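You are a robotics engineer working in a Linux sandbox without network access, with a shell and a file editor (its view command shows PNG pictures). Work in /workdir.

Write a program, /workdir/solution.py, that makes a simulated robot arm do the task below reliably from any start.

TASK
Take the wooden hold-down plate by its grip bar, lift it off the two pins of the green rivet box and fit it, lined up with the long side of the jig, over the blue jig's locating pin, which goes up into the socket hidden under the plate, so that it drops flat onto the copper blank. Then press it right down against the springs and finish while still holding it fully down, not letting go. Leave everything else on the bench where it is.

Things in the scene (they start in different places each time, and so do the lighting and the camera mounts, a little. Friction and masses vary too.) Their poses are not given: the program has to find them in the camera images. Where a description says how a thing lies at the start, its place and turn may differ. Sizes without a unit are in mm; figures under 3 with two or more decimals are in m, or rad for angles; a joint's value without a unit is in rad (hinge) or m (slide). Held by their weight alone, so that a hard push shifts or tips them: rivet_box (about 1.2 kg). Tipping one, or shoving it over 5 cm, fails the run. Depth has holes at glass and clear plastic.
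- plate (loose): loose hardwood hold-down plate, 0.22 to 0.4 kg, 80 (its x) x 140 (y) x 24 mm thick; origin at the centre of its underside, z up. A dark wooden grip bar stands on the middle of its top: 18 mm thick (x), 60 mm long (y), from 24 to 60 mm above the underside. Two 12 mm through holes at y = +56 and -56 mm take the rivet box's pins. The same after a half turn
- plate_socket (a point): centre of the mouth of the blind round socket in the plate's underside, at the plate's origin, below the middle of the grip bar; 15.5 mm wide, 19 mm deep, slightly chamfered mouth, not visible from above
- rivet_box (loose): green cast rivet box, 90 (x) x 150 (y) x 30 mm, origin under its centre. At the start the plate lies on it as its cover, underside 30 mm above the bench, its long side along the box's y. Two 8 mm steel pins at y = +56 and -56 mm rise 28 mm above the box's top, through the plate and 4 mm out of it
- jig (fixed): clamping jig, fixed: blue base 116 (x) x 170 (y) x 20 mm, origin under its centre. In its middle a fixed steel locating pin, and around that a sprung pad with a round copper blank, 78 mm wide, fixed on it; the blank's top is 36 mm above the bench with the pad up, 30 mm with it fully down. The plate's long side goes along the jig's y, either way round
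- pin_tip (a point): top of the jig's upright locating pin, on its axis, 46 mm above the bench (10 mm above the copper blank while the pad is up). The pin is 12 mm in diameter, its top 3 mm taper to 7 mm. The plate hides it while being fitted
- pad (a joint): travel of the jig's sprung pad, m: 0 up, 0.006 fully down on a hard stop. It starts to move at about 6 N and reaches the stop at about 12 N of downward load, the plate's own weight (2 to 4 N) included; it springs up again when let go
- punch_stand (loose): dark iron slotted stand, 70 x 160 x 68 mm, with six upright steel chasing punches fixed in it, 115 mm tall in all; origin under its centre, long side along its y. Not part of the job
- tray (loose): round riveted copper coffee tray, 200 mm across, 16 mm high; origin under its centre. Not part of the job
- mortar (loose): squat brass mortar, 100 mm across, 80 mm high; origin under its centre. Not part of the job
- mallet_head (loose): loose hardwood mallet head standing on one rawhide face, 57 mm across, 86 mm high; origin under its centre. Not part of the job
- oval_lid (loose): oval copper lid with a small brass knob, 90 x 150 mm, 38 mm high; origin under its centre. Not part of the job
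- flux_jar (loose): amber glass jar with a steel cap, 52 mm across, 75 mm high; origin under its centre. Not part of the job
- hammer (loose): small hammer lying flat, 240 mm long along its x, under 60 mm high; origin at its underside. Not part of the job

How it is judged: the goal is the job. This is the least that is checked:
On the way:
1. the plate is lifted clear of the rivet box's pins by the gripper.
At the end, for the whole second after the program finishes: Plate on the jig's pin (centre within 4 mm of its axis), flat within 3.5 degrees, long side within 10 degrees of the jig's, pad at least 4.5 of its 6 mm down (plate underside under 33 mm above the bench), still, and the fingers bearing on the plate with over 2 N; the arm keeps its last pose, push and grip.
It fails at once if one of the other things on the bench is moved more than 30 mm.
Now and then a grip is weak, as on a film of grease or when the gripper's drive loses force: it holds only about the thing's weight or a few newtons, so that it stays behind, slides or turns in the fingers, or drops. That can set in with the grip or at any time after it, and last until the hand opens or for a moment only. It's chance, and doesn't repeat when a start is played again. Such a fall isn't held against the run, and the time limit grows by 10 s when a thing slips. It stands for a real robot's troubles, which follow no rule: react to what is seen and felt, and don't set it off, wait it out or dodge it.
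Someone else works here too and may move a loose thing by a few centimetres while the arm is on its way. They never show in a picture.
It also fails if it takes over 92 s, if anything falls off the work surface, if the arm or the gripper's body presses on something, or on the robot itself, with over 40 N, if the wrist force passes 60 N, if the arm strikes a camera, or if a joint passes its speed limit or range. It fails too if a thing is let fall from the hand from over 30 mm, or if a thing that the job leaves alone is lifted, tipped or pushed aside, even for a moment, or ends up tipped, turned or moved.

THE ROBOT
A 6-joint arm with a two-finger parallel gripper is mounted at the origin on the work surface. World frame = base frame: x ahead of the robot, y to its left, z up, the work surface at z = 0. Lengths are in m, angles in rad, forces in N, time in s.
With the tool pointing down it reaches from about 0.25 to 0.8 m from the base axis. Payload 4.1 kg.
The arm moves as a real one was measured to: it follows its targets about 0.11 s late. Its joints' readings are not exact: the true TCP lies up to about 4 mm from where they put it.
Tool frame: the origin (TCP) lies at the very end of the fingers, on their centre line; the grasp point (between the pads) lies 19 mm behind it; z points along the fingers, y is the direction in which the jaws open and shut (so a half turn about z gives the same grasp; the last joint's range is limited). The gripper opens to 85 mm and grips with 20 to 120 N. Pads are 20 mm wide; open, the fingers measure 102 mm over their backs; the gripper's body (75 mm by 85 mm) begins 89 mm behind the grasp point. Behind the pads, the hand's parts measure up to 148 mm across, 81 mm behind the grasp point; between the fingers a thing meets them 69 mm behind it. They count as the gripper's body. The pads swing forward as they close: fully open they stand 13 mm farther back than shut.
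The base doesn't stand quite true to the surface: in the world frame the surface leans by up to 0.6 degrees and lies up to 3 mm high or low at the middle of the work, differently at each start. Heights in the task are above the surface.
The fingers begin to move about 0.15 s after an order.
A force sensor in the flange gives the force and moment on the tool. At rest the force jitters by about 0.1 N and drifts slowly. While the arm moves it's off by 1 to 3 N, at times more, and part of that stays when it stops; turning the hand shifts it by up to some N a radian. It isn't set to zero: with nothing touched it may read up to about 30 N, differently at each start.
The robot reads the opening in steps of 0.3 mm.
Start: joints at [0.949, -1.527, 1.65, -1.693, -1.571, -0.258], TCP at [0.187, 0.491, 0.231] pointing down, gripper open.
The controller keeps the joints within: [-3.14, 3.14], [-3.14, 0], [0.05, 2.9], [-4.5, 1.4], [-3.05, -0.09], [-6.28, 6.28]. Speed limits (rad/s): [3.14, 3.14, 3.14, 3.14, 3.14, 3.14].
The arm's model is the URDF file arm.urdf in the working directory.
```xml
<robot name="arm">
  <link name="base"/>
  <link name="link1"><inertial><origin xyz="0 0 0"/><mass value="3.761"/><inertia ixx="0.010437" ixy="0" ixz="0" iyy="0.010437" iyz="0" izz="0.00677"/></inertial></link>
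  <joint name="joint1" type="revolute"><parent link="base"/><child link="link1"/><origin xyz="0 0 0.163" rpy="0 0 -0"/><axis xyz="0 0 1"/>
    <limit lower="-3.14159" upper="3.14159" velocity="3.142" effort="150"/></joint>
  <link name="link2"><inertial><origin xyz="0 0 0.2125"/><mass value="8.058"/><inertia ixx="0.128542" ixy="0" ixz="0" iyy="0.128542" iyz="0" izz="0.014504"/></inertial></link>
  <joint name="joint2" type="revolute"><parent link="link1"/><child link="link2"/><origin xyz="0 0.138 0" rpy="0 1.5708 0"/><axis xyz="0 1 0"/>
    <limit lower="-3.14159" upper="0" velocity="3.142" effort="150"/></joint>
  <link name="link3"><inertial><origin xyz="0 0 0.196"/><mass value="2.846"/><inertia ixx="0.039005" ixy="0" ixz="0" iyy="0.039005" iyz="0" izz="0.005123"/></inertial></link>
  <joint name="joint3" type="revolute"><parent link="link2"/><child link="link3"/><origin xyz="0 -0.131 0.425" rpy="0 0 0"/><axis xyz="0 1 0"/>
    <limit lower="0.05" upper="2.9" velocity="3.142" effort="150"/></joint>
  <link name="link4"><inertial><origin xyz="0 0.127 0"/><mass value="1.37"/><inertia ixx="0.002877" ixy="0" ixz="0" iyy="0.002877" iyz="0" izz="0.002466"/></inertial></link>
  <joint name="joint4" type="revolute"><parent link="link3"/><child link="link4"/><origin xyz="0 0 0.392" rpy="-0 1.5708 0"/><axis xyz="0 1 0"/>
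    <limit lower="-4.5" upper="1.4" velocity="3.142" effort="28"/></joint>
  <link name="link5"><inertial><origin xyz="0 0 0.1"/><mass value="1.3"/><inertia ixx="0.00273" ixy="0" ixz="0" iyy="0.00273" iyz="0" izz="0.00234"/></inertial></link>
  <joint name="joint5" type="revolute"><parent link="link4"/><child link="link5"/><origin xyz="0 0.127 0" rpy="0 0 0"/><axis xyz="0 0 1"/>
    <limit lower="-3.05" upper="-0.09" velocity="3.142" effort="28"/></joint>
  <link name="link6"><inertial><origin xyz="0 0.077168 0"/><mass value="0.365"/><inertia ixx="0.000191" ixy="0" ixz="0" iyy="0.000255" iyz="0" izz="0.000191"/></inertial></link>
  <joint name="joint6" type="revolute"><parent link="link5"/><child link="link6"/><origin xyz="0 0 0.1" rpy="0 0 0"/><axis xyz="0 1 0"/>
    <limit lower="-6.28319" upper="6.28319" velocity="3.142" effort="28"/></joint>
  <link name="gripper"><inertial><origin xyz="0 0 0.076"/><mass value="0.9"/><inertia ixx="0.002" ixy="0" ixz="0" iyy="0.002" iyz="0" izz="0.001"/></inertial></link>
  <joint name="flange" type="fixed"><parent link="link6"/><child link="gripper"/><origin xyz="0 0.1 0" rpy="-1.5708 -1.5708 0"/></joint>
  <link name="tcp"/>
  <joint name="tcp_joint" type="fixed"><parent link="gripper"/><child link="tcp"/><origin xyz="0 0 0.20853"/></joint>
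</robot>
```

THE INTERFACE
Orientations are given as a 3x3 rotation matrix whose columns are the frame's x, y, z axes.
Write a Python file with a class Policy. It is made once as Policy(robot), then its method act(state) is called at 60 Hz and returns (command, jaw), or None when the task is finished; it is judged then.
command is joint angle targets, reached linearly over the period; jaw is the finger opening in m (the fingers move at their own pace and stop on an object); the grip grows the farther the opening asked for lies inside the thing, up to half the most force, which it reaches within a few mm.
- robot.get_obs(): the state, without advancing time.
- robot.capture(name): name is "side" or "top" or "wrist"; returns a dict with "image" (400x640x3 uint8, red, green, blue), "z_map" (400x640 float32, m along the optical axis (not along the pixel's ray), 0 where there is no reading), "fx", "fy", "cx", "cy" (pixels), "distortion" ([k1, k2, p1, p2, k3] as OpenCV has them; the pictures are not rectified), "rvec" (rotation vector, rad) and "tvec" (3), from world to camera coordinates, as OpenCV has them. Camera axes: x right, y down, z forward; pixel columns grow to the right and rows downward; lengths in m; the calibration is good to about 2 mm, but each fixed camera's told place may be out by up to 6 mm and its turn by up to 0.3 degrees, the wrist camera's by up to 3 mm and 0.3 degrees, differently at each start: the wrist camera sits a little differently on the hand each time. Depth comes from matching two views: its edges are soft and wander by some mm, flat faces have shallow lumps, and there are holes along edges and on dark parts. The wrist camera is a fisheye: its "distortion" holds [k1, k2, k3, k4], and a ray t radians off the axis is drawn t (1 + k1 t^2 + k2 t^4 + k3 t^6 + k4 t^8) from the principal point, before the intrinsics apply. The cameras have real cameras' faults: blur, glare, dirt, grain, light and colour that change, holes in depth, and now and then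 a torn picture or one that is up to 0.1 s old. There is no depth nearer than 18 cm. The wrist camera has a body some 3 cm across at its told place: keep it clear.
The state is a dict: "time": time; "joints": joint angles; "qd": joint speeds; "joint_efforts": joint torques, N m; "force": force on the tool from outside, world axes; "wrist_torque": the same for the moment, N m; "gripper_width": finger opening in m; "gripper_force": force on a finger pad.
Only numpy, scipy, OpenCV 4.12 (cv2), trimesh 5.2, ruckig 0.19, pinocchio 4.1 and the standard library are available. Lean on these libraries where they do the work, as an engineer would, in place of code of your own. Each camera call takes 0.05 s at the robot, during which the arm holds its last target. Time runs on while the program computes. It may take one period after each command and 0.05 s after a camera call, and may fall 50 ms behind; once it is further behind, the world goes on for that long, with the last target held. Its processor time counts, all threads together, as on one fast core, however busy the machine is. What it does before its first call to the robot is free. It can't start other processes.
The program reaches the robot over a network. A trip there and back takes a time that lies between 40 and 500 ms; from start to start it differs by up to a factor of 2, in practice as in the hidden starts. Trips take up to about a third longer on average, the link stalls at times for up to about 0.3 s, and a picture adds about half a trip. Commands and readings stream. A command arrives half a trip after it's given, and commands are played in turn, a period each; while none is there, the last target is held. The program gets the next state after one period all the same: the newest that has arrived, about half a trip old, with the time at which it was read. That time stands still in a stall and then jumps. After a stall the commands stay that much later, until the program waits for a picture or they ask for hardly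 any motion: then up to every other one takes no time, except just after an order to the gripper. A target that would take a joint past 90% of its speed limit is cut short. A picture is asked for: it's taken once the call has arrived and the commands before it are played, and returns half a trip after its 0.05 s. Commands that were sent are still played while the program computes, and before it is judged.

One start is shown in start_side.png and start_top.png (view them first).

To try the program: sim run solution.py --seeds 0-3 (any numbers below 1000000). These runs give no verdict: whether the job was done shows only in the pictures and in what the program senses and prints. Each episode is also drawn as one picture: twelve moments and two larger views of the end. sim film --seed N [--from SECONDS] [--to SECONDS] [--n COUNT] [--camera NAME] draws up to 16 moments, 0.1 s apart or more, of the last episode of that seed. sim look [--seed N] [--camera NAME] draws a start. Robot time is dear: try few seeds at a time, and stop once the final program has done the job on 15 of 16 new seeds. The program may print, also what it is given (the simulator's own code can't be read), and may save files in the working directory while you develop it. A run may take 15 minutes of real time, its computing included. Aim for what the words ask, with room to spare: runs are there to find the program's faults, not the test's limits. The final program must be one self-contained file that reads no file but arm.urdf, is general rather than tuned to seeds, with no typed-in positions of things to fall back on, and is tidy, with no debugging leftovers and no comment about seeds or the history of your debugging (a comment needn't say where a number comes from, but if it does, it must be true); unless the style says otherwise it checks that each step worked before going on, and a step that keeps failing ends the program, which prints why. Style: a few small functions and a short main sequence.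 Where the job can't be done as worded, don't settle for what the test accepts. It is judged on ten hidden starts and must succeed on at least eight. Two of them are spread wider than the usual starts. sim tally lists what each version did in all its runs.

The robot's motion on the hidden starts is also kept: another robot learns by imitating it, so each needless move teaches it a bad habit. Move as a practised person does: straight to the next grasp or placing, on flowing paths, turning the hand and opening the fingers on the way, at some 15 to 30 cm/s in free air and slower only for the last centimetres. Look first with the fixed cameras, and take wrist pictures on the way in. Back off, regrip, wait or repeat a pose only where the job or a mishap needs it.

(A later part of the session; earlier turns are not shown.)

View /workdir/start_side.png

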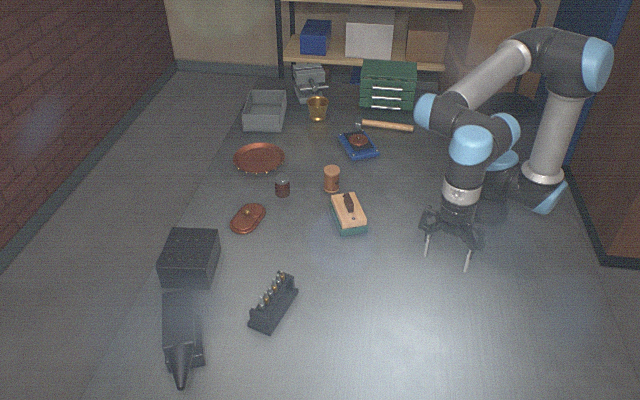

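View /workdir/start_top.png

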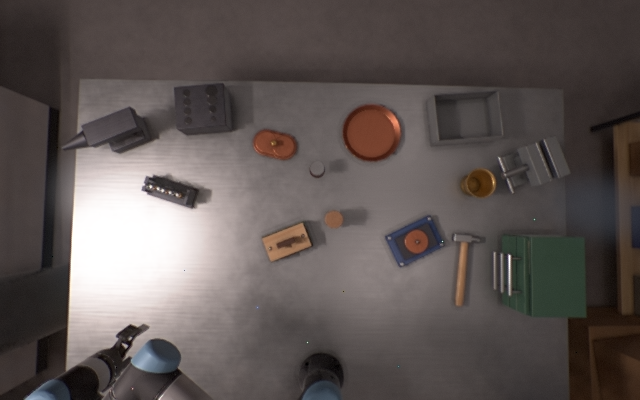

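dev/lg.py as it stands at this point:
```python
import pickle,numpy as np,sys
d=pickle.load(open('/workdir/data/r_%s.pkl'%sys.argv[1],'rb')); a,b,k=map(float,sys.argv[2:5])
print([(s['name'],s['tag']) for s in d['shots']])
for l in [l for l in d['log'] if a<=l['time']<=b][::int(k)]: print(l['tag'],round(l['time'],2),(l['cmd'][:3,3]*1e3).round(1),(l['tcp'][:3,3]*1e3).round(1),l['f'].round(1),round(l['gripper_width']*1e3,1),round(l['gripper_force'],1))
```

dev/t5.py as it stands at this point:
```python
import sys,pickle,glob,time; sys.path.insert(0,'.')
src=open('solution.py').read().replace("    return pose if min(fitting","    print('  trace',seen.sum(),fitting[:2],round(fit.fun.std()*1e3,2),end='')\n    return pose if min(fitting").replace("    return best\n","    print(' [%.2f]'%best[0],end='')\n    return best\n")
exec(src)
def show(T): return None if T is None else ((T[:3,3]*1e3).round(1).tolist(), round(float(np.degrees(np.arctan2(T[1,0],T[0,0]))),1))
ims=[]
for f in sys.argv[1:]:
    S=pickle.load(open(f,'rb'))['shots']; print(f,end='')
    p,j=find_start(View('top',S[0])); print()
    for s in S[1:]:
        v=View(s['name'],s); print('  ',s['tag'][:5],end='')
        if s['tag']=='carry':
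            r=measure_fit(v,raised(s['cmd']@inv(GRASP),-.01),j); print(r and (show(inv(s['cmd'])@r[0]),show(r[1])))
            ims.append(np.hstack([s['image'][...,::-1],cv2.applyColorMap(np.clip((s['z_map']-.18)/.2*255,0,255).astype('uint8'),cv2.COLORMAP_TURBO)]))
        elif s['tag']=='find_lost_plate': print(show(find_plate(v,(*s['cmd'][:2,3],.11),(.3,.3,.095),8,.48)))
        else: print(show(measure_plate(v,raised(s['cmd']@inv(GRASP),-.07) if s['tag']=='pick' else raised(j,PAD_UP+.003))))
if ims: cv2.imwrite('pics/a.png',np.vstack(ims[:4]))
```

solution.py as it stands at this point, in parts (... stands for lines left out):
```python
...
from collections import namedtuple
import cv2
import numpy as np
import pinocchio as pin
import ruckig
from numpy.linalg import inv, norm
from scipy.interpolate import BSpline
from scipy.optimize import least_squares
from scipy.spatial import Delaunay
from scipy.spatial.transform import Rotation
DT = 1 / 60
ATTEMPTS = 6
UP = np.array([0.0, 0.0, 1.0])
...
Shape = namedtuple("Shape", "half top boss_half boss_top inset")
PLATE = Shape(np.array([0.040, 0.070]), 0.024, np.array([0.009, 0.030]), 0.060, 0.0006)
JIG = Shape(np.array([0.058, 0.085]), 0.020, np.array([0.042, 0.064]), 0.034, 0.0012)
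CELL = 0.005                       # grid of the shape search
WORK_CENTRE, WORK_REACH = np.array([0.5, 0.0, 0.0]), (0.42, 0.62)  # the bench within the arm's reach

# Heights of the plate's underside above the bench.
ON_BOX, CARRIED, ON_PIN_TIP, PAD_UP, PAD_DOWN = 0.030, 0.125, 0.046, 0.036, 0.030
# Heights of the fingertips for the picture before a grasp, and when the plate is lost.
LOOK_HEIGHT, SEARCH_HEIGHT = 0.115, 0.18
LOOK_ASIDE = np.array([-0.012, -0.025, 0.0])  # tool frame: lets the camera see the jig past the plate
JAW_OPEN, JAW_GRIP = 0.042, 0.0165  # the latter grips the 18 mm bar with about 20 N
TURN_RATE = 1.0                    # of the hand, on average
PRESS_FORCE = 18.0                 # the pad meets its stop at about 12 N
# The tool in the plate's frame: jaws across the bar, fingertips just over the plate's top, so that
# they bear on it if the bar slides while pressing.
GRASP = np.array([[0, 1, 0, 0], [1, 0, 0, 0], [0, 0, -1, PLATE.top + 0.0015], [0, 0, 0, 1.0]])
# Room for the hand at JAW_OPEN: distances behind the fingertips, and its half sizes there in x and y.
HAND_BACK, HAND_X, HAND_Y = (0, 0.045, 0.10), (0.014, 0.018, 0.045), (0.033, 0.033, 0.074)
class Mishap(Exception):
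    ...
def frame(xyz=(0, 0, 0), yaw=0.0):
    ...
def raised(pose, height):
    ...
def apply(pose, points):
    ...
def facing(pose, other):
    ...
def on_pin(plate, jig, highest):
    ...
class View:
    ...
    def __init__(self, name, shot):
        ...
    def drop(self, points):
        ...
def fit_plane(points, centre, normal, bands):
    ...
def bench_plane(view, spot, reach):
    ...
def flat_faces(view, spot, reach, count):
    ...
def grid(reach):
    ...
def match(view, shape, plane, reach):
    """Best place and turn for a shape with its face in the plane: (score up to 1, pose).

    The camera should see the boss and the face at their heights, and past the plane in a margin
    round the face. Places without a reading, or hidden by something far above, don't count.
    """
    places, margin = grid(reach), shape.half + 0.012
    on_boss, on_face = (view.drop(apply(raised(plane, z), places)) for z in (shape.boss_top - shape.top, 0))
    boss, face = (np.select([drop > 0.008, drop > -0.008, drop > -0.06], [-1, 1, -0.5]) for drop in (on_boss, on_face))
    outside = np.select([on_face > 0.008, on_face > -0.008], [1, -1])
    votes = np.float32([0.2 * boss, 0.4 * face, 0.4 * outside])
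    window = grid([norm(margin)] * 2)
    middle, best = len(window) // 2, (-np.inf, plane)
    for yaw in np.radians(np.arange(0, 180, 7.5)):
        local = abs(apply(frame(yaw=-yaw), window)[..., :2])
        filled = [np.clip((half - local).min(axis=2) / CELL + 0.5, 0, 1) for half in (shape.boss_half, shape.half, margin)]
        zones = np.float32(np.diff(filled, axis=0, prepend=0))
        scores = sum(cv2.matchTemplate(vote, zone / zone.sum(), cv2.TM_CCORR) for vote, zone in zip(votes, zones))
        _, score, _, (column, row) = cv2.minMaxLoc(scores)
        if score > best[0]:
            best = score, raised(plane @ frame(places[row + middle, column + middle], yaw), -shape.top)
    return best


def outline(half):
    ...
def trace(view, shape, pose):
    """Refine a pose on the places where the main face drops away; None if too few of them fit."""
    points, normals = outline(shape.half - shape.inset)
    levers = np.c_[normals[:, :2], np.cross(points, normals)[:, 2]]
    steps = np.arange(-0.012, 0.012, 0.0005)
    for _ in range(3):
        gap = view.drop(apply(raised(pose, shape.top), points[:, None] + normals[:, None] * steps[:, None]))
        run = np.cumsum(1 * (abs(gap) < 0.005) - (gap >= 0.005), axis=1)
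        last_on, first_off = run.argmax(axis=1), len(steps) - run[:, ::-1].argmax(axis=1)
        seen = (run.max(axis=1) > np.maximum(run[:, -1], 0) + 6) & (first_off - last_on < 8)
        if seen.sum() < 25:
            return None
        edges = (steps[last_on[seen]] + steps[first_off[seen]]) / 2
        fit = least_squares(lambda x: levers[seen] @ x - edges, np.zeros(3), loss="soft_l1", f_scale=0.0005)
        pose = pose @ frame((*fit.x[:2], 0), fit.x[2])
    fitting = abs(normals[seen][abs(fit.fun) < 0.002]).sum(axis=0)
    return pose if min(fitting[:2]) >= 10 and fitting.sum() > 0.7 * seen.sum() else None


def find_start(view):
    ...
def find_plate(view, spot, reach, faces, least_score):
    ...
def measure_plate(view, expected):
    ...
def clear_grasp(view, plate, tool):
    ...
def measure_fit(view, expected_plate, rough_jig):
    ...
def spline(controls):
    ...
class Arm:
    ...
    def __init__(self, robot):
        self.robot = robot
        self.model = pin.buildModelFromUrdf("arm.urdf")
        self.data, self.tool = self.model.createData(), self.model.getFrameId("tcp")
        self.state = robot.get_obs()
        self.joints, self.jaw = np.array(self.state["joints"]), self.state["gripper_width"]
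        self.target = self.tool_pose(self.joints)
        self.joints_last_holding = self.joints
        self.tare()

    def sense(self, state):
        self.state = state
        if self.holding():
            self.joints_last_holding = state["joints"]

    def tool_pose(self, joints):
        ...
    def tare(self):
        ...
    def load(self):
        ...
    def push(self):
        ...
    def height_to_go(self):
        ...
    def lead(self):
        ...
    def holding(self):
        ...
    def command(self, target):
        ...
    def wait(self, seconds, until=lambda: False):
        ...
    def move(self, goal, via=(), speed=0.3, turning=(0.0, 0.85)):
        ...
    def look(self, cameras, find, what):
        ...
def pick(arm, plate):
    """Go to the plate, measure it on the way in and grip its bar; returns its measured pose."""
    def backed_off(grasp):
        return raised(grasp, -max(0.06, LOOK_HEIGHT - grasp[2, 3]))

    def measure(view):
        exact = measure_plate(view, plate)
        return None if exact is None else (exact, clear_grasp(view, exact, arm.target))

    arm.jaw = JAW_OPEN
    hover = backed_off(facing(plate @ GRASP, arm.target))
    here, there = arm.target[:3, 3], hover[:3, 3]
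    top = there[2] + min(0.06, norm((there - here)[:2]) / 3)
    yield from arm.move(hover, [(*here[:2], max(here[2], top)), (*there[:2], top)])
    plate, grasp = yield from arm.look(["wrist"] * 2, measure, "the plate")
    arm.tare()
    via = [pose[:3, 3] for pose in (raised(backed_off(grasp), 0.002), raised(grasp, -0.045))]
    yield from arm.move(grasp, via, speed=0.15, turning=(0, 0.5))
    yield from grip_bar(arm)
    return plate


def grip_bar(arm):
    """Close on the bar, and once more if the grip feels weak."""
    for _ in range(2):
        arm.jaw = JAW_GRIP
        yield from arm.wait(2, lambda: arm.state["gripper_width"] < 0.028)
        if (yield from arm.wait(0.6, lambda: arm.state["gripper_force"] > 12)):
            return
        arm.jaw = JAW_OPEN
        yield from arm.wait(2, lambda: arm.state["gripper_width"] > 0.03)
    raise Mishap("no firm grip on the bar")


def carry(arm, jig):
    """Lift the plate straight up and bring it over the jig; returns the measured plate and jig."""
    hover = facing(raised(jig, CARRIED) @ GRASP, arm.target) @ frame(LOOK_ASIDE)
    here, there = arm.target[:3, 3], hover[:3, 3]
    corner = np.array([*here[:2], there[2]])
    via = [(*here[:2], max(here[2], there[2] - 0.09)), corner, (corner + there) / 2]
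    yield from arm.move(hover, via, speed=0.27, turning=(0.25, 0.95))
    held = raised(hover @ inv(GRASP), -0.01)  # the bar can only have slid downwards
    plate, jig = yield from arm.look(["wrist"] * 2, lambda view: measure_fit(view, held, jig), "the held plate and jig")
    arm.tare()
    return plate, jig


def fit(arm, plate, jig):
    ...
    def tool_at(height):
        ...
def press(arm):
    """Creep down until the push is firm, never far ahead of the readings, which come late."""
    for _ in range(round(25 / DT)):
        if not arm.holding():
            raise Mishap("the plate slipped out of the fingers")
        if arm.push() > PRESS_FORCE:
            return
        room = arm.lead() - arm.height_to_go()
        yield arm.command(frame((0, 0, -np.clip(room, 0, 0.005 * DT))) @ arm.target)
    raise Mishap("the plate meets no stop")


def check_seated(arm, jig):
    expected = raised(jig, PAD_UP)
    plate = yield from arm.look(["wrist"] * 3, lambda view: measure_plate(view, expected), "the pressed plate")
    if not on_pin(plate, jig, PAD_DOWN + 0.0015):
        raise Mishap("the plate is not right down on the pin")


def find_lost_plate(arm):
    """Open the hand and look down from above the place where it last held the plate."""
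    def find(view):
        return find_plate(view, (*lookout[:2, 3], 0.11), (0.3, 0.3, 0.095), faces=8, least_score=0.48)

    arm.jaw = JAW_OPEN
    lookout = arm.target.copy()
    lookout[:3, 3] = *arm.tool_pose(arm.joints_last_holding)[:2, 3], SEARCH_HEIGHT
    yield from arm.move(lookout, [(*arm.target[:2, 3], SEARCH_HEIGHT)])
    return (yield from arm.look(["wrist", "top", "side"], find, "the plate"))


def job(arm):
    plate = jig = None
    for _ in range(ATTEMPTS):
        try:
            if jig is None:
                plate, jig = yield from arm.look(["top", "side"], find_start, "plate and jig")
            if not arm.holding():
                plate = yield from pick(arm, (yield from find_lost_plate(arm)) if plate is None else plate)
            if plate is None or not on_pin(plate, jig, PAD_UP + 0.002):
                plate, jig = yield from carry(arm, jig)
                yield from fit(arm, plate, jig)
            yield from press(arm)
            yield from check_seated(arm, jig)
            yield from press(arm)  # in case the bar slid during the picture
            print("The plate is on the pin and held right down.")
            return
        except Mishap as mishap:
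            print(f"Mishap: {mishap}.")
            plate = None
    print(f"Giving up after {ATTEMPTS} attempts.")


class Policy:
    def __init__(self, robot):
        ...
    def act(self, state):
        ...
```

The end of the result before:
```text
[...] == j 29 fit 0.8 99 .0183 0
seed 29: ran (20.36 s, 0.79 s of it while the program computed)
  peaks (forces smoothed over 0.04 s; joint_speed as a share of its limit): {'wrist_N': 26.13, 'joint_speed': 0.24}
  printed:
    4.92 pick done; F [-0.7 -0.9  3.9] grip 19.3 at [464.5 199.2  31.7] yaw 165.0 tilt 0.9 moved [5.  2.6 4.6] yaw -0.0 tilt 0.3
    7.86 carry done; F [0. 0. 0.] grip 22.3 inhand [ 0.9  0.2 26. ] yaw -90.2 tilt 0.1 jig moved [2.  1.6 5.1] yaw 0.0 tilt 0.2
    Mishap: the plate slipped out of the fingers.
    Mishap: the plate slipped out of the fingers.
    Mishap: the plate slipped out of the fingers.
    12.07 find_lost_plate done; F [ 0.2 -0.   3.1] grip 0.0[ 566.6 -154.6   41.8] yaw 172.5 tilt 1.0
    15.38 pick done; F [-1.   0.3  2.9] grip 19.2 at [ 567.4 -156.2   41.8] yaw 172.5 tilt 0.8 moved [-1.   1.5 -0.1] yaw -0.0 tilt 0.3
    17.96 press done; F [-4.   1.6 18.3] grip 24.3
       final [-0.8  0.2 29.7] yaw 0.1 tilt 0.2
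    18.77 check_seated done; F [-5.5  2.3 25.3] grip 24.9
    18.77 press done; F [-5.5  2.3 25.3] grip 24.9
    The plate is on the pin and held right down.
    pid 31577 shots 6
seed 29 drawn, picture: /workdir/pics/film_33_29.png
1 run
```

```bash
cd /workdir; python3 dev/lg.py 28917 6.2 7.8 3; python3 dev/lg.py 28917 12.85 14.3 3; python3 dev/lg.py 31577 8.9 11 4; python3 dev/t5.py data/r_30033.pkl | head -6; sim tally
```

View /workdir/pics/film_32_28.png

```text
[('top', ''), ('wrist', 'pick'), ('wrist', 'find_lost_plate'), ('wrist', 'pick'), ('wrist', 'find_lost_plate'), ('wrist', 'pick'), ('wrist', 'carry'), ('wrist', 'check_seated')]
pick 6.2 [ 484.1 -260.5   55.2] [ 484.1 -260.5   55.2] [ 0.4 -0.2 -0.1] 31.0 0.0
pick 6.25 [ 484.1 -260.5   55.2] [ 484.1 -260.5   55.2] [ 0.3 -0.1  0. ] 23.5 0.0
carry 6.3 [ 484.1 -260.5   55.2] [ 484.1 -260.6   55.2] [-0.2  0.8  3.6] 17.4 15.3
carry 6.35 [ 484.1 -260.5   55.4] [ 484.1 -260.6   55.3] [-0.1  0.1  2.2] 17.1 24.0
carry 6.4 [ 484.1 -260.5   56.5] [ 484.1 -260.6   55.3] [-0.1  0.3  2.2] 17.1 24.0
carry 6.44 [ 484.1 -260.5   59. ] [ 484.1 -260.6   55.3] [-0.   0.2  2.2] 17.1 24.0
carry 6.5 [ 484.1 -260.5   63.5] [ 484.1 -260.6   55.3] [-0.2  0.2  2.2] 17.1 24.0
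carry 6.55 [ 484.1 -260.5   70. ] [ 484.1 -260.6   55.3] [-0.2  0.2  1.9] 17.1 24.0
carry 6.6 [ 484.1 -260.5   78.4] [ 484.1 -260.6   55.3] [-0.   0.   1.9] 17.1 24.0
carry 6.65 [ 484.1 -260.5   88.9] [ 484.1 -260.6   55.3] [-0.1  0.3  2.1] 17.1 24.0
carry 6.7 [ 484.1 -260.5  100.9] [ 484.1 -260.6   55.3] [-0.3  0.   1.8] 17.1 24.0
carry 6.75 [ 484.1 -260.5  114. ] [ 484.1 -260.6   55.3] [-0.  -0.2  1.1] 17.1 23.9
carry 6.8 [ 484.5 -256.6  126.8] [ 484.  -260.5   55.4] [ 0.4 -0.1 -2.2] 17.1 23.7
carry 6.85 [ 485.6 -247.4  136.4] [ 484.  -260.4   55.9] [ 0.5 -0.3 -2.6] 17.1 23.5
carry 6.89 [ 486.9 -235.7  143. ] [ 483.9 -260.4   57.3] [ 1.2 -0.  -2.9] 17.1 22.9
carry 6.95 [ 488.4 -223.1  147.6] [ 483.9 -260.3   60.9] [ 1.1  0.3 -2.4] 17.1 21.3
carry 7.0 [ 489.8 -210.1  150.9] [ 483.8 -260.3   65.9] [-0.4  0.2 -2.8] 17.1 19.5
carry 7.05 [ 491.3 -196.9  153.3] [ 483.8 -260.3   72.9] [-1.6 -0.1 -2.3] 16.7 17.1
carry 7.09 [ 492.9 -183.6  155. ] [ 483.8 -260.3   80.3] [-1.4 -0.2 -2.3] 16.7 15.1
carry 7.14 [ 494.4 -170.2  156.2] [ 483.8 -260.4   90.7] [-1.6 -0.7 -1.3] 16.7 10.4
carry 7.2 [ 495.9 -156.9  157. ] [ 484.1 -260.3  104.8] [-0.4 -1.3  0.2] 16.4 0.0
carry 7.24 [ 497.3 -144.3  157.5] [ 484.5 -258.7  115.2] [-1.1 -2.6  0.2] 16.4 0.0
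carry 7.3 [ 498.6 -132.8  157.7] [ 485.4 -252.2  128.3] [-0.1 -2.2  0.8] 16.4 0.0
carry 7.35 [ 499.7 -123.2  157.8] [ 486.5 -243.   136.9] [ 1.3 -1.5  1.1] 16.4 0.0
carry 7.4 [ 500.6 -115.5  157.8] [ 487.8 -231.7  143.2] [ 0.3 -1.6  1.3] 16.4 0.0
carry 7.45 [ 501.3 -109.9  157.8] [ 489.2 -219.4  147.8] [-0.4 -0.4  0.3] 16.4 0.0
carry 7.5 [ 501.7 -106.2  157.8] [ 490.6 -206.4  151. ] [-0.1 -0.6  0.3] 16.4 0.0
carry 7.55 [ 501.9 -104.3  157.8] [ 492.1 -193.3  153.4] [-0.3 -1.2  0.5] 16.4 0.0
carry 7.59 [ 502.  -103.6  157.8] [ 493.3 -182.2  154.9] [ 1.3 -1.1  0.5] 16.4 0.0
carry 7.65 [ 502.  -103.5  157.8] [ 495.1 -166.7  156.3] [ 1.1 -0.7 -0.8] 16.4 0.0
find_lost_plate 7.7 [ 502.  -103.5  157.9] [ 496.5 -153.8  157. ] [-0.  -0.5 -0.4] 16.4 0.0
find_lost_plate 7.75 [ 502.  -103.6  158.6] [ 497.9 -141.7  157.5] [-0.3 -0.2 -0.2] 17.7 0.0
find_lost_plate 7.8 [ 501.9 -104.1  160.5] [ 499.1 -131.1  157.7] [-0.3 -0.9  0.3] 17.7 0.0
[('top', ''), ('wrist', 'pick'), ('wrist', 'find_lost_plate'), ('wrist', 'pick'), ('wrist', 'find_lost_plate'), ('wrist', 'pick'), ('wrist', 'carry'), ('wrist', 'check_seated')]
pick 12.85 [ 486.  -260.3   55.2] [ 486.  -260.3   55.2] [ 0.   0.  -0.3] 28.6 0.0
pick 12.9 [ 486.  -260.3   55.2] [ 486.  -260.3   55.2] [-2.5  1.9  5.9] 21.1 2.9
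carry 12.95 [ 486.  -260.3   55.2] [ 485.9 -260.4   55.3] [-0.6  0.9  1.4] 17.1 22.3
carry 13.0 [ 486.  -260.3   55.7] [ 486.  -260.4   55.3] [-0.8  0.2  2.4] 17.1 24.1
carry 13.05 [ 486.  -260.3   57.2] [ 486.  -260.4   55.3] [-0.9  0.   2.2] 17.1 24.1
carry 13.1 [ 486.  -260.3   60.3] [ 486.  -260.4   55.3] [-0.9  0.1  2.3] 17.1 24.1
carry 13.15 [ 486.  -260.3   65.4] [ 486.  -260.4   55.3] [-0.6 -0.1  1.6] 17.1 24.1
carry 13.2 [ 486.  -260.3   72.6] [ 486.  -260.4   55.3] [ 0.1 -0.6 -1.2] 17.1 21.0
carry 13.25 [ 486.  -260.3   81.7] [ 486.  -260.3   55.2] [ 0.3 -0.1  0.5] 17.7 9.8
carry 13.29 [ 486.  -260.3   92.7] [ 486.  -260.3   55.2] [ 0.2 -0.2  0.5] 17.7 9.8
carry 13.35 [ 486.  -260.3  105.2] [ 486.  -260.3   55.2] [ 0.3 -0.2  0.4] 17.7 9.8
carry 13.4 [ 486.1 -259.7  118.5] [ 486.  -260.3   55.3] [ 0.3 -0.6 -0.9] 17.7 9.4
carry 13.45 [ 486.7 -253.7  130.4] [ 485.9 -260.2   55.5] [ 0.4 -0.  -1.3] 17.7 9.2
carry 13.5 [ 487.9 -243.4  138.9] [ 485.9 -260.2   56.4] [ 0.7 -0.1 -1.9] 17.7 9.0
carry 13.55 [ 489.2 -231.3  144.7] [ 485.9 -260.1   58.6] [ 0.8 -0.3 -2.4] 17.7 8.5
carry 13.59 [ 490.6 -218.5  148.8] [ 485.8 -260.1   61.7] [ 0.5 -0.4 -2.6] 17.7 7.9
carry 13.65 [ 492.1 -205.4  151.8] [ 485.8 -260.1   68.1] [ 0.5  0.4 -2. ] 17.7 6.8
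carry 13.7 [ 493.5 -192.2  153.9] [ 485.7 -260.1   75.8] [-0.5  1.2 -2.2] 17.7 5.7
carry 13.75 [ 495.  -178.8  155.5] [ 485.8 -260.1   85.4] [-0.7  0.8 -2.3] 17.4 7.6
carry 13.79 [ 496.5 -165.5  156.5] [ 485.8 -260.2   94.6] [ 1.2 -0.1 -0.8] 16.7 0.0
carry 13.85 [ 497.9 -152.5  157.2] [ 486.1 -259.7  109. ] [ 0.3 -2.4 -1.1] 16.4 0.0
carry 13.9 [ 499.2 -140.6  157.6] [ 486.7 -256.3  121.2] [-0.5 -2.7 -0.6] 16.4 0.0
carry 13.95 [ 500.3 -130.3  157.7] [ 487.6 -249.2  131.4] [ 0.2 -1.5  1.2] 16.4 0.0
carry 14.0 [ 501.3 -122.   157.8] [ 488.8 -239.1  139.3] [ 0.1 -1.   0.6] 16.4 0.0
carry 14.04 [ 502.  -115.7  157.8] [ 489.8 -229.4  144.1] [ 0.7 -1.6  0.5] 16.4 0.0
carry 14.09 [ 502.4 -111.3  157.8] [ 491.2 -216.9  148.4] [ 1.2 -1.2 -0.2] 16.4 0.0
carry 14.15 [ 502.7 -108.9  157.8] [ 492.8 -201.8  151.9] [-0.3 -1.2  0.3] 16.4 0.0
carry 14.2 [ 502.8 -107.9  157.8] [ 494.3 -188.5  154.1] [ 0.6 -0.2 -0.5] 16.4 0.0
carry 14.25 [ 502.8 -107.7  157.8] [ 495.7 -175.3  155.5] [ 0.2 -1.   0.2] 16.4 0.0
find_lost_plate 14.29 [ 502.8 -107.7  157.8] [ 496.9 -164.3  156.4] [ 0.3 -0.2 -1.1] 16.4 0.0
[('top', ''), ('wrist', 'pick'), ('wrist', 'carry'), ('wrist', 'find_lost_plate'), ('wrist', 'pick'), ('wrist', 'check_seated')]
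fit 9.09 [ 567.6 -156.1   75.8] [ 567.4 -155.7   98.7] [-0.1 -0.2 -0.8] 17.1 22.0
fit 9.17 [ 567.6 -156.1   75.8] [ 567.1 -155.7   89.7] [ 0.  -0.2 -1.8] 17.1 22.0
fit 9.22 [ 567.6 -156.1   75.8] [ 567.1 -155.7   86.8] [ 0.7  0.3 -0.9] 17.1 22.0
fit 9.29 [ 567.6 -156.1   75.8] [ 567.2 -155.8   85.9] [ 0.4  0.2 -0.2] 17.1 22.0
fit 9.36 [ 567.6 -156.1   75.8] [ 567.5 -156.    84.7] [0.7 0.2 1.5] 17.1 22.0
fit 9.43 [ 567.6 -156.1   75.8] [ 567.5 -156.    80.9] [-0.1 -0.4  0.3] 17.1 22.0
fit 9.5 [ 567.6 -156.1   75.8] [ 567.3 -156.    77.4] [ 0.2 -0.4 -0.5] 17.1 22.0
fit 9.56 [ 567.6 -156.1   75.8] [ 567.3 -156.    76.1] [0.2 0.  2.6] 18.1 0.0
carry 9.62 [ 567.6 -156.1   75.8] [ 567.4 -156.1   75.9] [-0.7 -0.   4.5] 18.4 22.0
carry 9.69 [ 567.6 -156.1   75.8] [ 567.5 -156.1   75.8] [ 0.3 -0.2  3.5] 18.4 0.1
carry 9.77 [ 567.6 -156.1   76.1] [ 567.5 -156.1   75.8] [-0.2 -0.1  3.8] 18.4 22.0
carry 9.82 [ 567.6 -156.1   77.8] [ 567.5 -156.1   75.8] [ 0.  -0.1  3.8] 18.4 22.0
carry 9.89 [ 567.6 -156.1   82.5] [ 567.5 -156.1   75.8] [ 0.  -0.1  3.9] 18.4 22.0
carry 9.96 [ 567.6 -156.1   90.6] [ 567.5 -156.1   75.8] [-0.   0.   3.6] 18.4 22.0
carry 10.03 [ 567.6 -156.1  102.3] [ 567.5 -156.1   75.8] [-0.  -0.2  3.8] 18.4 22.0
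carry 10.09 [ 567.6 -156.1  116.4] [ 567.5 -156.1   75.8] [ 0.2 -0.   3.7] 18.4 22.0
carry 10.16 [ 567.3 -156.2  131.6] [ 567.5 -156.1   75.8] [-0.1  0.   3.8] 18.4 22.0
carry 10.22 [ 566.  -156.5  146.3] [ 567.5 -156.1   75.9] [0.4 0.  3.4] 18.4 0.0
carry 10.29 [ 560.4 -158.   156.5] [ 567.5 -156.1   76.7] [0.9 0.4 2.7] 18.4 0.0
carry 10.36 [ 551.  -160.4  156.5] [ 567.4 -156.    79.3] [ 0.2 -0.2  2.5] 18.4 0.0
carry 10.43 [ 545.2 -161.9  156.5] [ 567.3 -156.    84.8] [ 0.9 -0.1  2.3] 18.4 0.0
carry 10.49 [ 542.5 -162.6  156.5] [ 567.4 -156.    93.7] [ 0.5 -0.7  1.8] 18.4 0.0
carry 10.56 [ 541.9 -162.8  156.5] [ 567.4 -156.1  105.7] [-0.7 -0.5  2. ] 18.4 0.0
find_lost_plate 10.62 [ 541.9 -162.8  156.6] [ 567.5 -156.2  119.8] [-0.2 -0.1  1.3] 18.4 0.0
find_lost_plate 10.69 [ 541.9 -162.8  157.4] [ 566.9 -156.4  134.6] [ 0.2 -0.6  3.2] 18.4 0.0
find_lost_plate 10.77 [ 542.  -162.7  160.4] [ 563.8 -157.4  149. ] [ 1.1 -0.2  5.7] 18.4 0.0
find_lost_plate 10.82 [ 543.3 -162.4  166.3] [ 557.8 -159.   154.3] [ 0.7 -0.1  3.4] 18.4 0.0
find_lost_plate 10.89 [ 547.2 -161.4  173.1] [ 550.5 -160.7  156.1] [ 0.6 -0.6  2.9] 18.4 0.0
find_lost_plate 10.96 [ 553.9 -159.6  177.7] [ 545.6 -161.9  156.5] [-0.  -0.5  3.3] 18.4 0.0
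data/r_30033.pkl [0.73] [0.79]
   pick [0.72] [0.69] [0.72]  trace 107 [67 40] 0.49([447.2, 301.7, 32.3], 148.4)
   find_ [0.44] [0.44] [0.44] [0.42] [0.41] [0.42] [0.09] [0.43]None
   find_ [0.32] [0.16] [0.22] [0.37] [0.25] [0.23] [0.13] [0.10]None
   find_ [0.08] [0.06] [0.09] [0.04] [0.04] [0.06] [0.07] [0.08]None
   find_ [0.41] [0.42] [0.45] [0.41] [0.09] [0.46] [0.42] [0.44]None
versions 1-5: 21 runs
version 6, dev/inj_a.py: 1 runs, on seeds 20; peak wrist force 31 N, highest fall 0 mm, largest shift of a thing to be left alone 0 mm
version 7, dev/inj_b.py: 1 runs, on seeds 21; peak wrist force 67 N, highest fall 54 mm, largest shift of a thing to be left alone 23 mm
version 8, dev/inj_c.py: 1 runs, on seeds 22; peak wrist force 22 N, highest fall 59 mm, largest shift of a thing to be left alone 0 mm
version 9, dev/inj_d.py: 1 runs, on seeds 23; peak wrist force 30 N, highest fall 0 mm, largest shift of a thing to be left alone 0 mm
version 10, dev/inj_b.py: 1 runs, on seeds 21; peak wrist force 26 N, highest fall 65 mm, largest shift of a thing to be left alone 35 mm
version 11, dev/inj_e.py: 1 runs, on seeds 24; peak wrist force 25 N, highest fall 40 mm, largest shift of a thing to be left alone 0 mm
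version 12, dev/inj_f.py: 1 runs, on seeds 25; peak wrist force 42 N, highest fall 0 mm, largest shift of a thing to be left alone 0 mm
version 13, dev/inj_g.py: 1 runs, on seeds 26; peak wrist force 64 N, highest fall 42 mm, largest shift of a thing to be left alone 0 mm
version 14, dev/inj_f.py: 1 runs, on seeds 25; peak wrist force 29 N, highest fall 0 mm, largest shift of a thing to be left alone 0 mm
version 15, dev/inj_h.py: 1 runs, on seeds 27; peak wrist force 20 N, highest fall 0 mm, largest shift of a thing to be left alone 0 mm
version 16, dev/inj_i.py: 1 runs, on seeds 28; peak wrist force 5 N, highest fall 27 mm, largest shift of a thing to be left alone 10 mm
version 17, dev/inj_j.py: 1 runs, on seeds 29; peak wrist force 26 N, highest fall 0 mm, largest shift of a thing to be left alone 0 mm
The program as it stands hasn't run.
```

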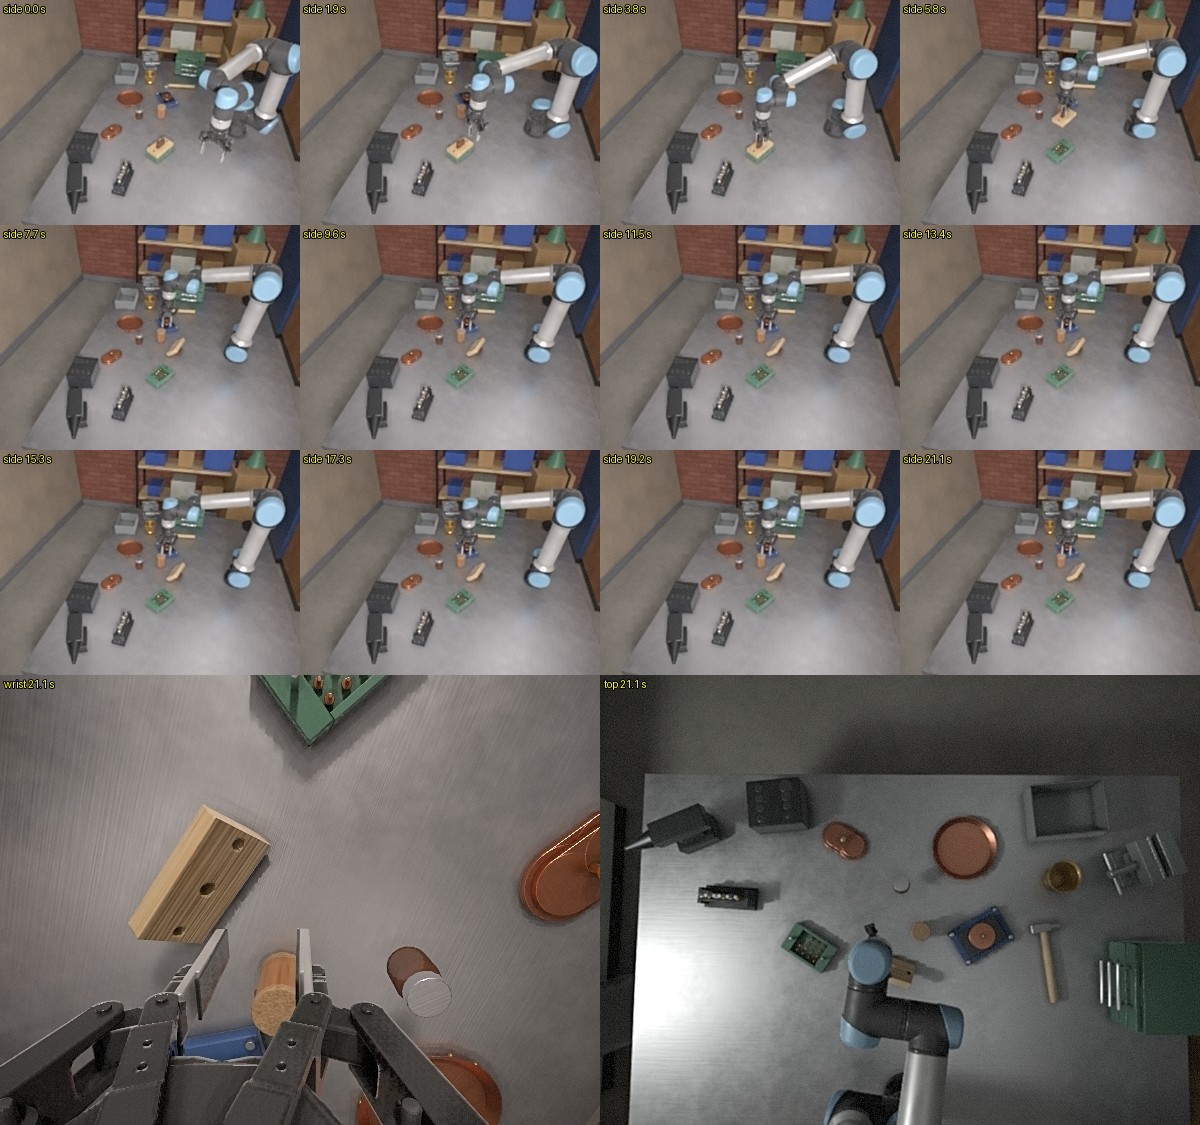

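```bash
cd /workdir; python3 - <<'E'
s=open('solution.py').read()
s=s.replace("self.joints_last_holding = self.joints\n","self.plate_last_at = None\n")
s=s.replace('self.joints_last_holding = state["joints"]','self.plate_last_at = self.tool_pose(state["joints"])[:2, 3]')
s=s.replace("*arm.tool_pose(arm.joints_last_holding)[:2, 3], SEARCH_HEIGHT","*arm.plate_last_at, SEARCH_HEIGHT")
s=s.replace("    arm.jaw = JAW_OPEN\n    hover = backed_off","    arm.jaw, arm.plate_last_at = JAW_OPEN, plate[:2, 3]\n    hover = backed_off")
s=s.replace("above the place where it last held the plate.","above the place where the plate was last seen or felt.")
s=s.replace('''@ frame(LOOK_ASIDE)
    here, there''','''@ frame(LOOK_ASIDE)
    if norm((hover - arm.target)[:3, 3]) < 0.005:  # the pictures from here have failed
        hover = hover @ frame(LOOK_ASIDE)
    here, there''')
s=s.replace("filled = [np.clip((half - local).min(axis=2) / CELL + 0.5, 0, 1) for half in (shape.boss_half, shape.half, margin)]","filled = [np.clip((half - local).min(axis=2) / CELL + 0.5, 0, 1)\n                  for half in (shape.boss_half, shape.half, margin)]")
s=s.replace("TURN_RATE = 1.0                    # of the hand, on average","TURN_RATE = 1.0                    # limit on the hand's mean rate of turn")
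s=s.replace("where the main face drops away","where the shape's face drops away")
s=s.replace('''            if not arm.holding():
                plate = yield from pick(arm, (yield from find_lost_plate(arm)) if plate is None else plate)
''','''            if not arm.holding():
                if plate is None:
                    plate = yield from find_lost_plate(arm)
                plate = yield from pick(arm, plate)
''')
s=s.replace('''    if not on_pin(plate, jig, PAD_DOWN + 0.0015):
        raise Mishap("the plate is not right down on the pin")
''','''    if not on_pin(plate, jig, PAD_DOWN + 0.0015):
        raise Mishap("the plate is not right down on the pin")
    return inv(jig) @ plate
''')
s=s.replace("def check_seated(arm, jig):\n",'def check_seated(arm, jig):\n    """See that the plate is right down on the pin; returns its pose in the jig\'s frame."""\n')
s=s.replace("            yield from check_seated(arm, jig)\n","            seat = yield from check_seated(arm, jig)\n")
s=s.replace('''            print("The plate is on the pin and held right down.")''','''            print(f"Done: the plate is {1000 * norm(seat[:2, 3]):.1f} mm off the pin's axis and "
                  f"{1000 * seat[2, 3]:.1f} mm above the bench, held down with {arm.push():.0f} N.")''')
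open('solution.py','w').write(s)
E
sim run solution.py --seeds 100-107 | grep -v drawn
```

```text
seed 100: ran (13.04 s, 0.43 s of it while the program computed)
  peaks (forces smoothed over 0.04 s; joint_speed as a share of its limit): {'wrist_N': 25.83, 'joint_speed': 0.53}
  printed:
    Done: the plate is 0.9 mm off the pin's axis and 30.3 mm above the bench, held down with 28 N.
seed 101: ran (13.72 s, 0.54 s of it while the program computed)
  peaks (forces smoothed over 0.04 s; joint_speed as a share of its limit): {'wrist_N': 18.86, 'joint_speed': 0.35}
  printed:
    Done: the plate is 0.8 mm off the pin's axis and 29.9 mm above the bench, held down with 21 N.
seed 102: ran (11.67 s, 0.42 s of it while the program computed)
  peaks (forces smoothed over 0.04 s; joint_speed as a share of its limit): {'wrist_N': 27.25, 'joint_speed': 0.31}
  printed:
    Done: the plate is 1.2 mm off the pin's axis and 30.6 mm above the bench, held down with 29 N.
seed 103: ran (14.36 s, 0.47 s of it while the program computed)
  peaks (forces smoothed over 0.04 s; joint_speed as a share of its limit): {'wrist_N': 20.48, 'joint_speed': 0.44}
  printed:
    Done: the plate is 0.9 mm off the pin's axis and 30.1 mm above the bench, held down with 24 N.
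seed 104: ran (11.74 s, 0.46 s of it while the program computed)
  peaks (forces smoothed over 0.04 s; joint_speed as a share of its limit): {'wrist_N': 22.27, 'joint_speed': 0.33}
  printed:
    Done: the plate is 0.9 mm off the pin's axis and 30.2 mm above the bench, held down with 25 N.
seed 105: ran (13.67 s, 0.51 s of it while the program computed)
  peaks (forces smoothed over 0.04 s; joint_speed as a share of its limit): {'wrist_N': 19.69, 'joint_speed': 0.29}
  printed:
    Done: the plate is 0.8 mm off the pin's axis and 30.4 mm above the bench, held down with 22 N.
seed 106: ran (13.57 s, 0.47 s of it while the program computed)
  peaks (forces smoothed over 0.04 s; joint_speed as a share of its limit): {'wrist_N': 22.88, 'joint_speed': 0.31}
  printed:
    Done: the plate is 0.9 mm off the pin's axis and 30.2 mm above the bench, held down with 26 N.
seed 107: ran (13.72 s, 0.42 s of it while the program computed)
  peaks (forces smoothed over 0.04 s; joint_speed as a share of its limit): {'wrist_N': 23.1, 'joint_speed': 0.38}
  printed:
    Done: the plate is 1.0 mm off the pin's axis and 30.2 mm above the bench, held down with 25 N.
8 run
```

```bash
cd /workdir; sim run solution.py --seeds 108-115 | grep -v drawn; sim tally | tail -3; python3 - <<'E'
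import cv2,glob,numpy as np
T=[]
for n in range(100,116):
    im=cv2.imread(sorted(glob.glob(f'/workdir/pics/film_*_{n}.png'))[-1]); c=im[675:,:600][60:420,80:480].copy()
    cv2.putText(c,str(n),(5,25),0,.8,(0,255,255),2); T.append(c)
cv2.imwrite('/workdir/pics/a.png',np.vstack([np.hstack(T[i:i+4]) for i in range(0,16,4)]))
E
```

View /workdir/pics/a.png

```text
seed 108: ran (12.52 s, 0.47 s of it while the program computed)
  peaks (forces smoothed over 0.04 s; joint_speed as a share of its limit): {'wrist_N': 18.59, 'joint_speed': 0.38}
  printed:
    Done: the plate is 0.7 mm off the pin's axis and 30.0 mm above the bench, held down with 22 N.
seed 109: ran (15.25 s, 0.42 s of it while the program computed)
  peaks (forces smoothed over 0.04 s; joint_speed as a share of its limit): {'wrist_N': 17.29, 'joint_speed': 0.26}
  printed:
    Done: the plate is 0.7 mm off the pin's axis and 29.8 mm above the bench, held down with 20 N.
seed 110: ran (13.0 s, 0.48 s of it while the program computed)
  peaks (forces smoothed over 0.04 s; joint_speed as a share of its limit): {'wrist_N': 18.82, 'joint_speed': 0.31}
  printed:
    Done: the plate is 0.5 mm off the pin's axis and 30.0 mm above the bench, held down with 21 N.
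seed 111: ran (12.67 s, 0.48 s of it while the program computed)
  peaks (forces smoothed over 0.04 s; joint_speed as a share of its limit): {'wrist_N': 23.42, 'joint_speed': 0.4}
  printed:
    Done: the plate is 0.8 mm off the pin's axis and 29.5 mm above the bench, held down with 27 N.
seed 112: ran (12.88 s, 0.47 s of it while the program computed)
  peaks (forces smoothed over 0.04 s; joint_speed as a share of its limit): {'wrist_N': 26.38, 'joint_speed': 0.29}
  printed:
    Done: the plate is 0.9 mm off the pin's axis and 30.2 mm above the bench, held down with 29 N.
seed 113: ran (11.29 s, 0.43 s of it while the program computed)
  peaks (forces smoothed over 0.04 s; joint_speed as a share of its limit): {'wrist_N': 24.0, 'joint_speed': 0.45}
  printed:
    Done: the plate is 1.0 mm off the pin's axis and 30.4 mm above the bench, held down with 27 N.
seed 114: ran (13.52 s, 0.47 s of it while the program computed)
  peaks (forces smoothed over 0.04 s; joint_speed as a share of its limit): {'wrist_N': 25.36, 'joint_speed': 0.39}
  printed:
    Done: the plate is 1.2 mm off the pin's axis and 30.4 mm above the bench, held down with 29 N.
seed 115: ran (13.43 s, 0.47 s of it while the program computed)
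  peaks (forces smoothed over 0.04 s; joint_speed as a share of its limit): {'wrist_N': 19.59, 'joint_speed': 0.42}
  printed:
    Done: the plate is 0.7 mm off the pin's axis and 29.9 mm above the bench, held down with 23 N.
8 run
version 16, dev/inj_i.py: 1 runs, on seeds 28; peak wrist force 5 N, highest fall 27 mm, largest shift of a thing to be left alone 10 mm
version 17, dev/inj_j.py: 1 runs, on seeds 29; peak wrist force 26 N, highest fall 0 mm, largest shift of a thing to be left alone 0 mm
version 18, solution.py as it stands: 16 runs, on seeds 100-115; peak wrist force 27 N, highest fall 0 mm, largest shift of a thing to be left alone 0 mm
```

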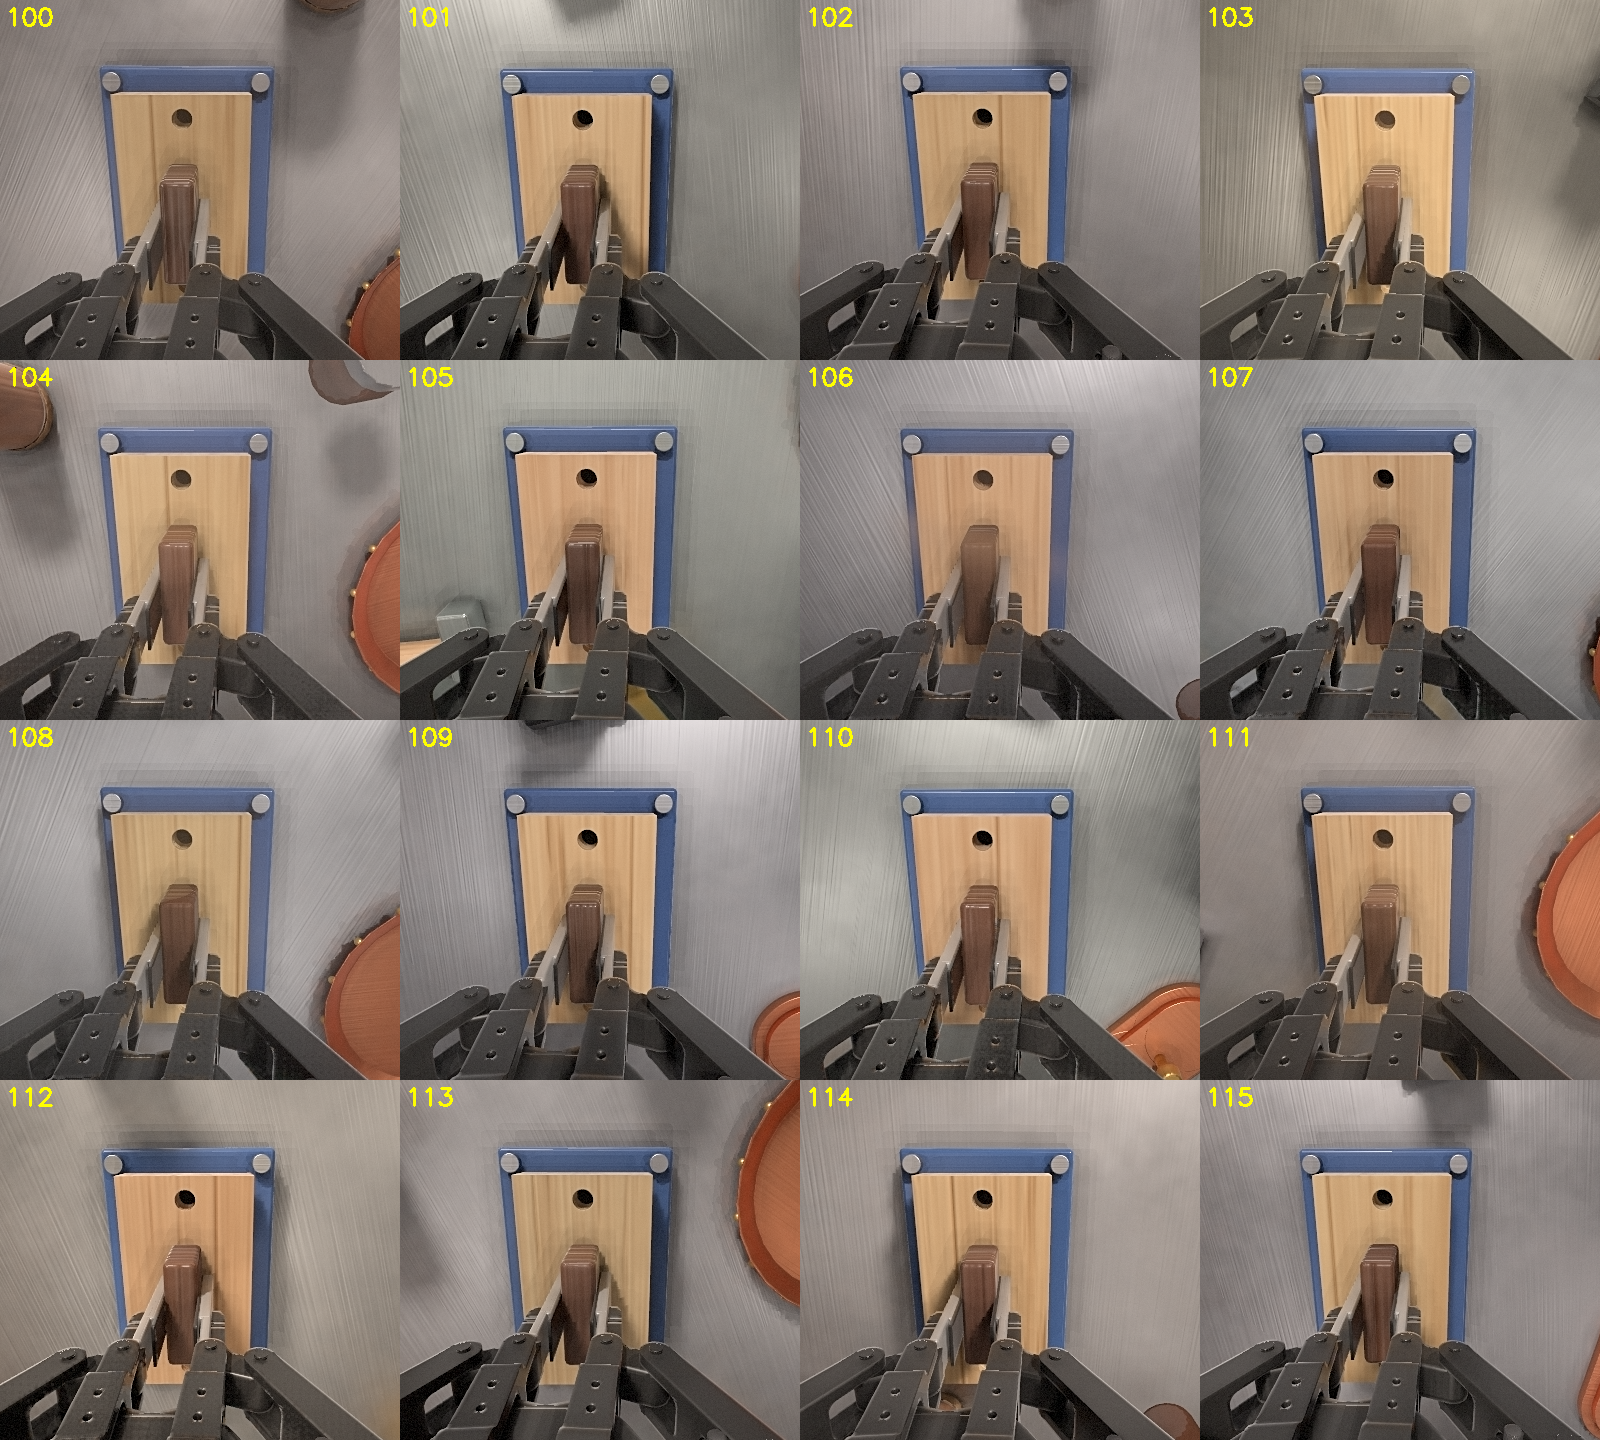

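```bash
cd /workdir; python3 - <<'E'
import pickle
from solution import *
d=pickle.load(open('data/r_19058.pkl','rb')); shots=list(d['shots'])
blank=dict(shots[4],z_map=np.zeros((400,640),'f4'))
shots[4:4]=[blank,blank]           # the first two pictures over the jig show nothing
class R:
    st=dict(d['log'][0]); 
    def get_obs(s): return s.st
    def capture(s,n): return shots.pop(0)
r=R(); p=Policy(r); grips=0; last=.085; prev=r.st['joints']; vmax=0
for k in range(4000):
    out=p.act(r.st)
    if out is None or len(shots)==1: break
    q,j=out; z=p.arm.target[2,3]; grips+=j==JAW_GRIP!=last; last=j; vmax=max(vmax,abs(q-prev).max()*60); prev=q
    r.st=dict(r.st,joints=q,gripper_width=j,gripper_force=22.*(j==JAW_GRIP and not(grips==1 and z>.1)))
print('grips',grips,'pictures left',len(shots),'max joint speed',round(vmax,2),'tcp',p.arm.target[:3,3].round(3))
E
rm -rf __pycache__; wc -l solution.py; grep -nE "seed [0-9]|pickle|open\(" solution.py
```

```text
Mishap: the plate slipped out of the fingers.
Mishap: cannot find the held plate and jig.
grips 2 pictures left 1 max joint speed 0.96 tcp [0.413 0.046 0.157]
507 solution.py
```

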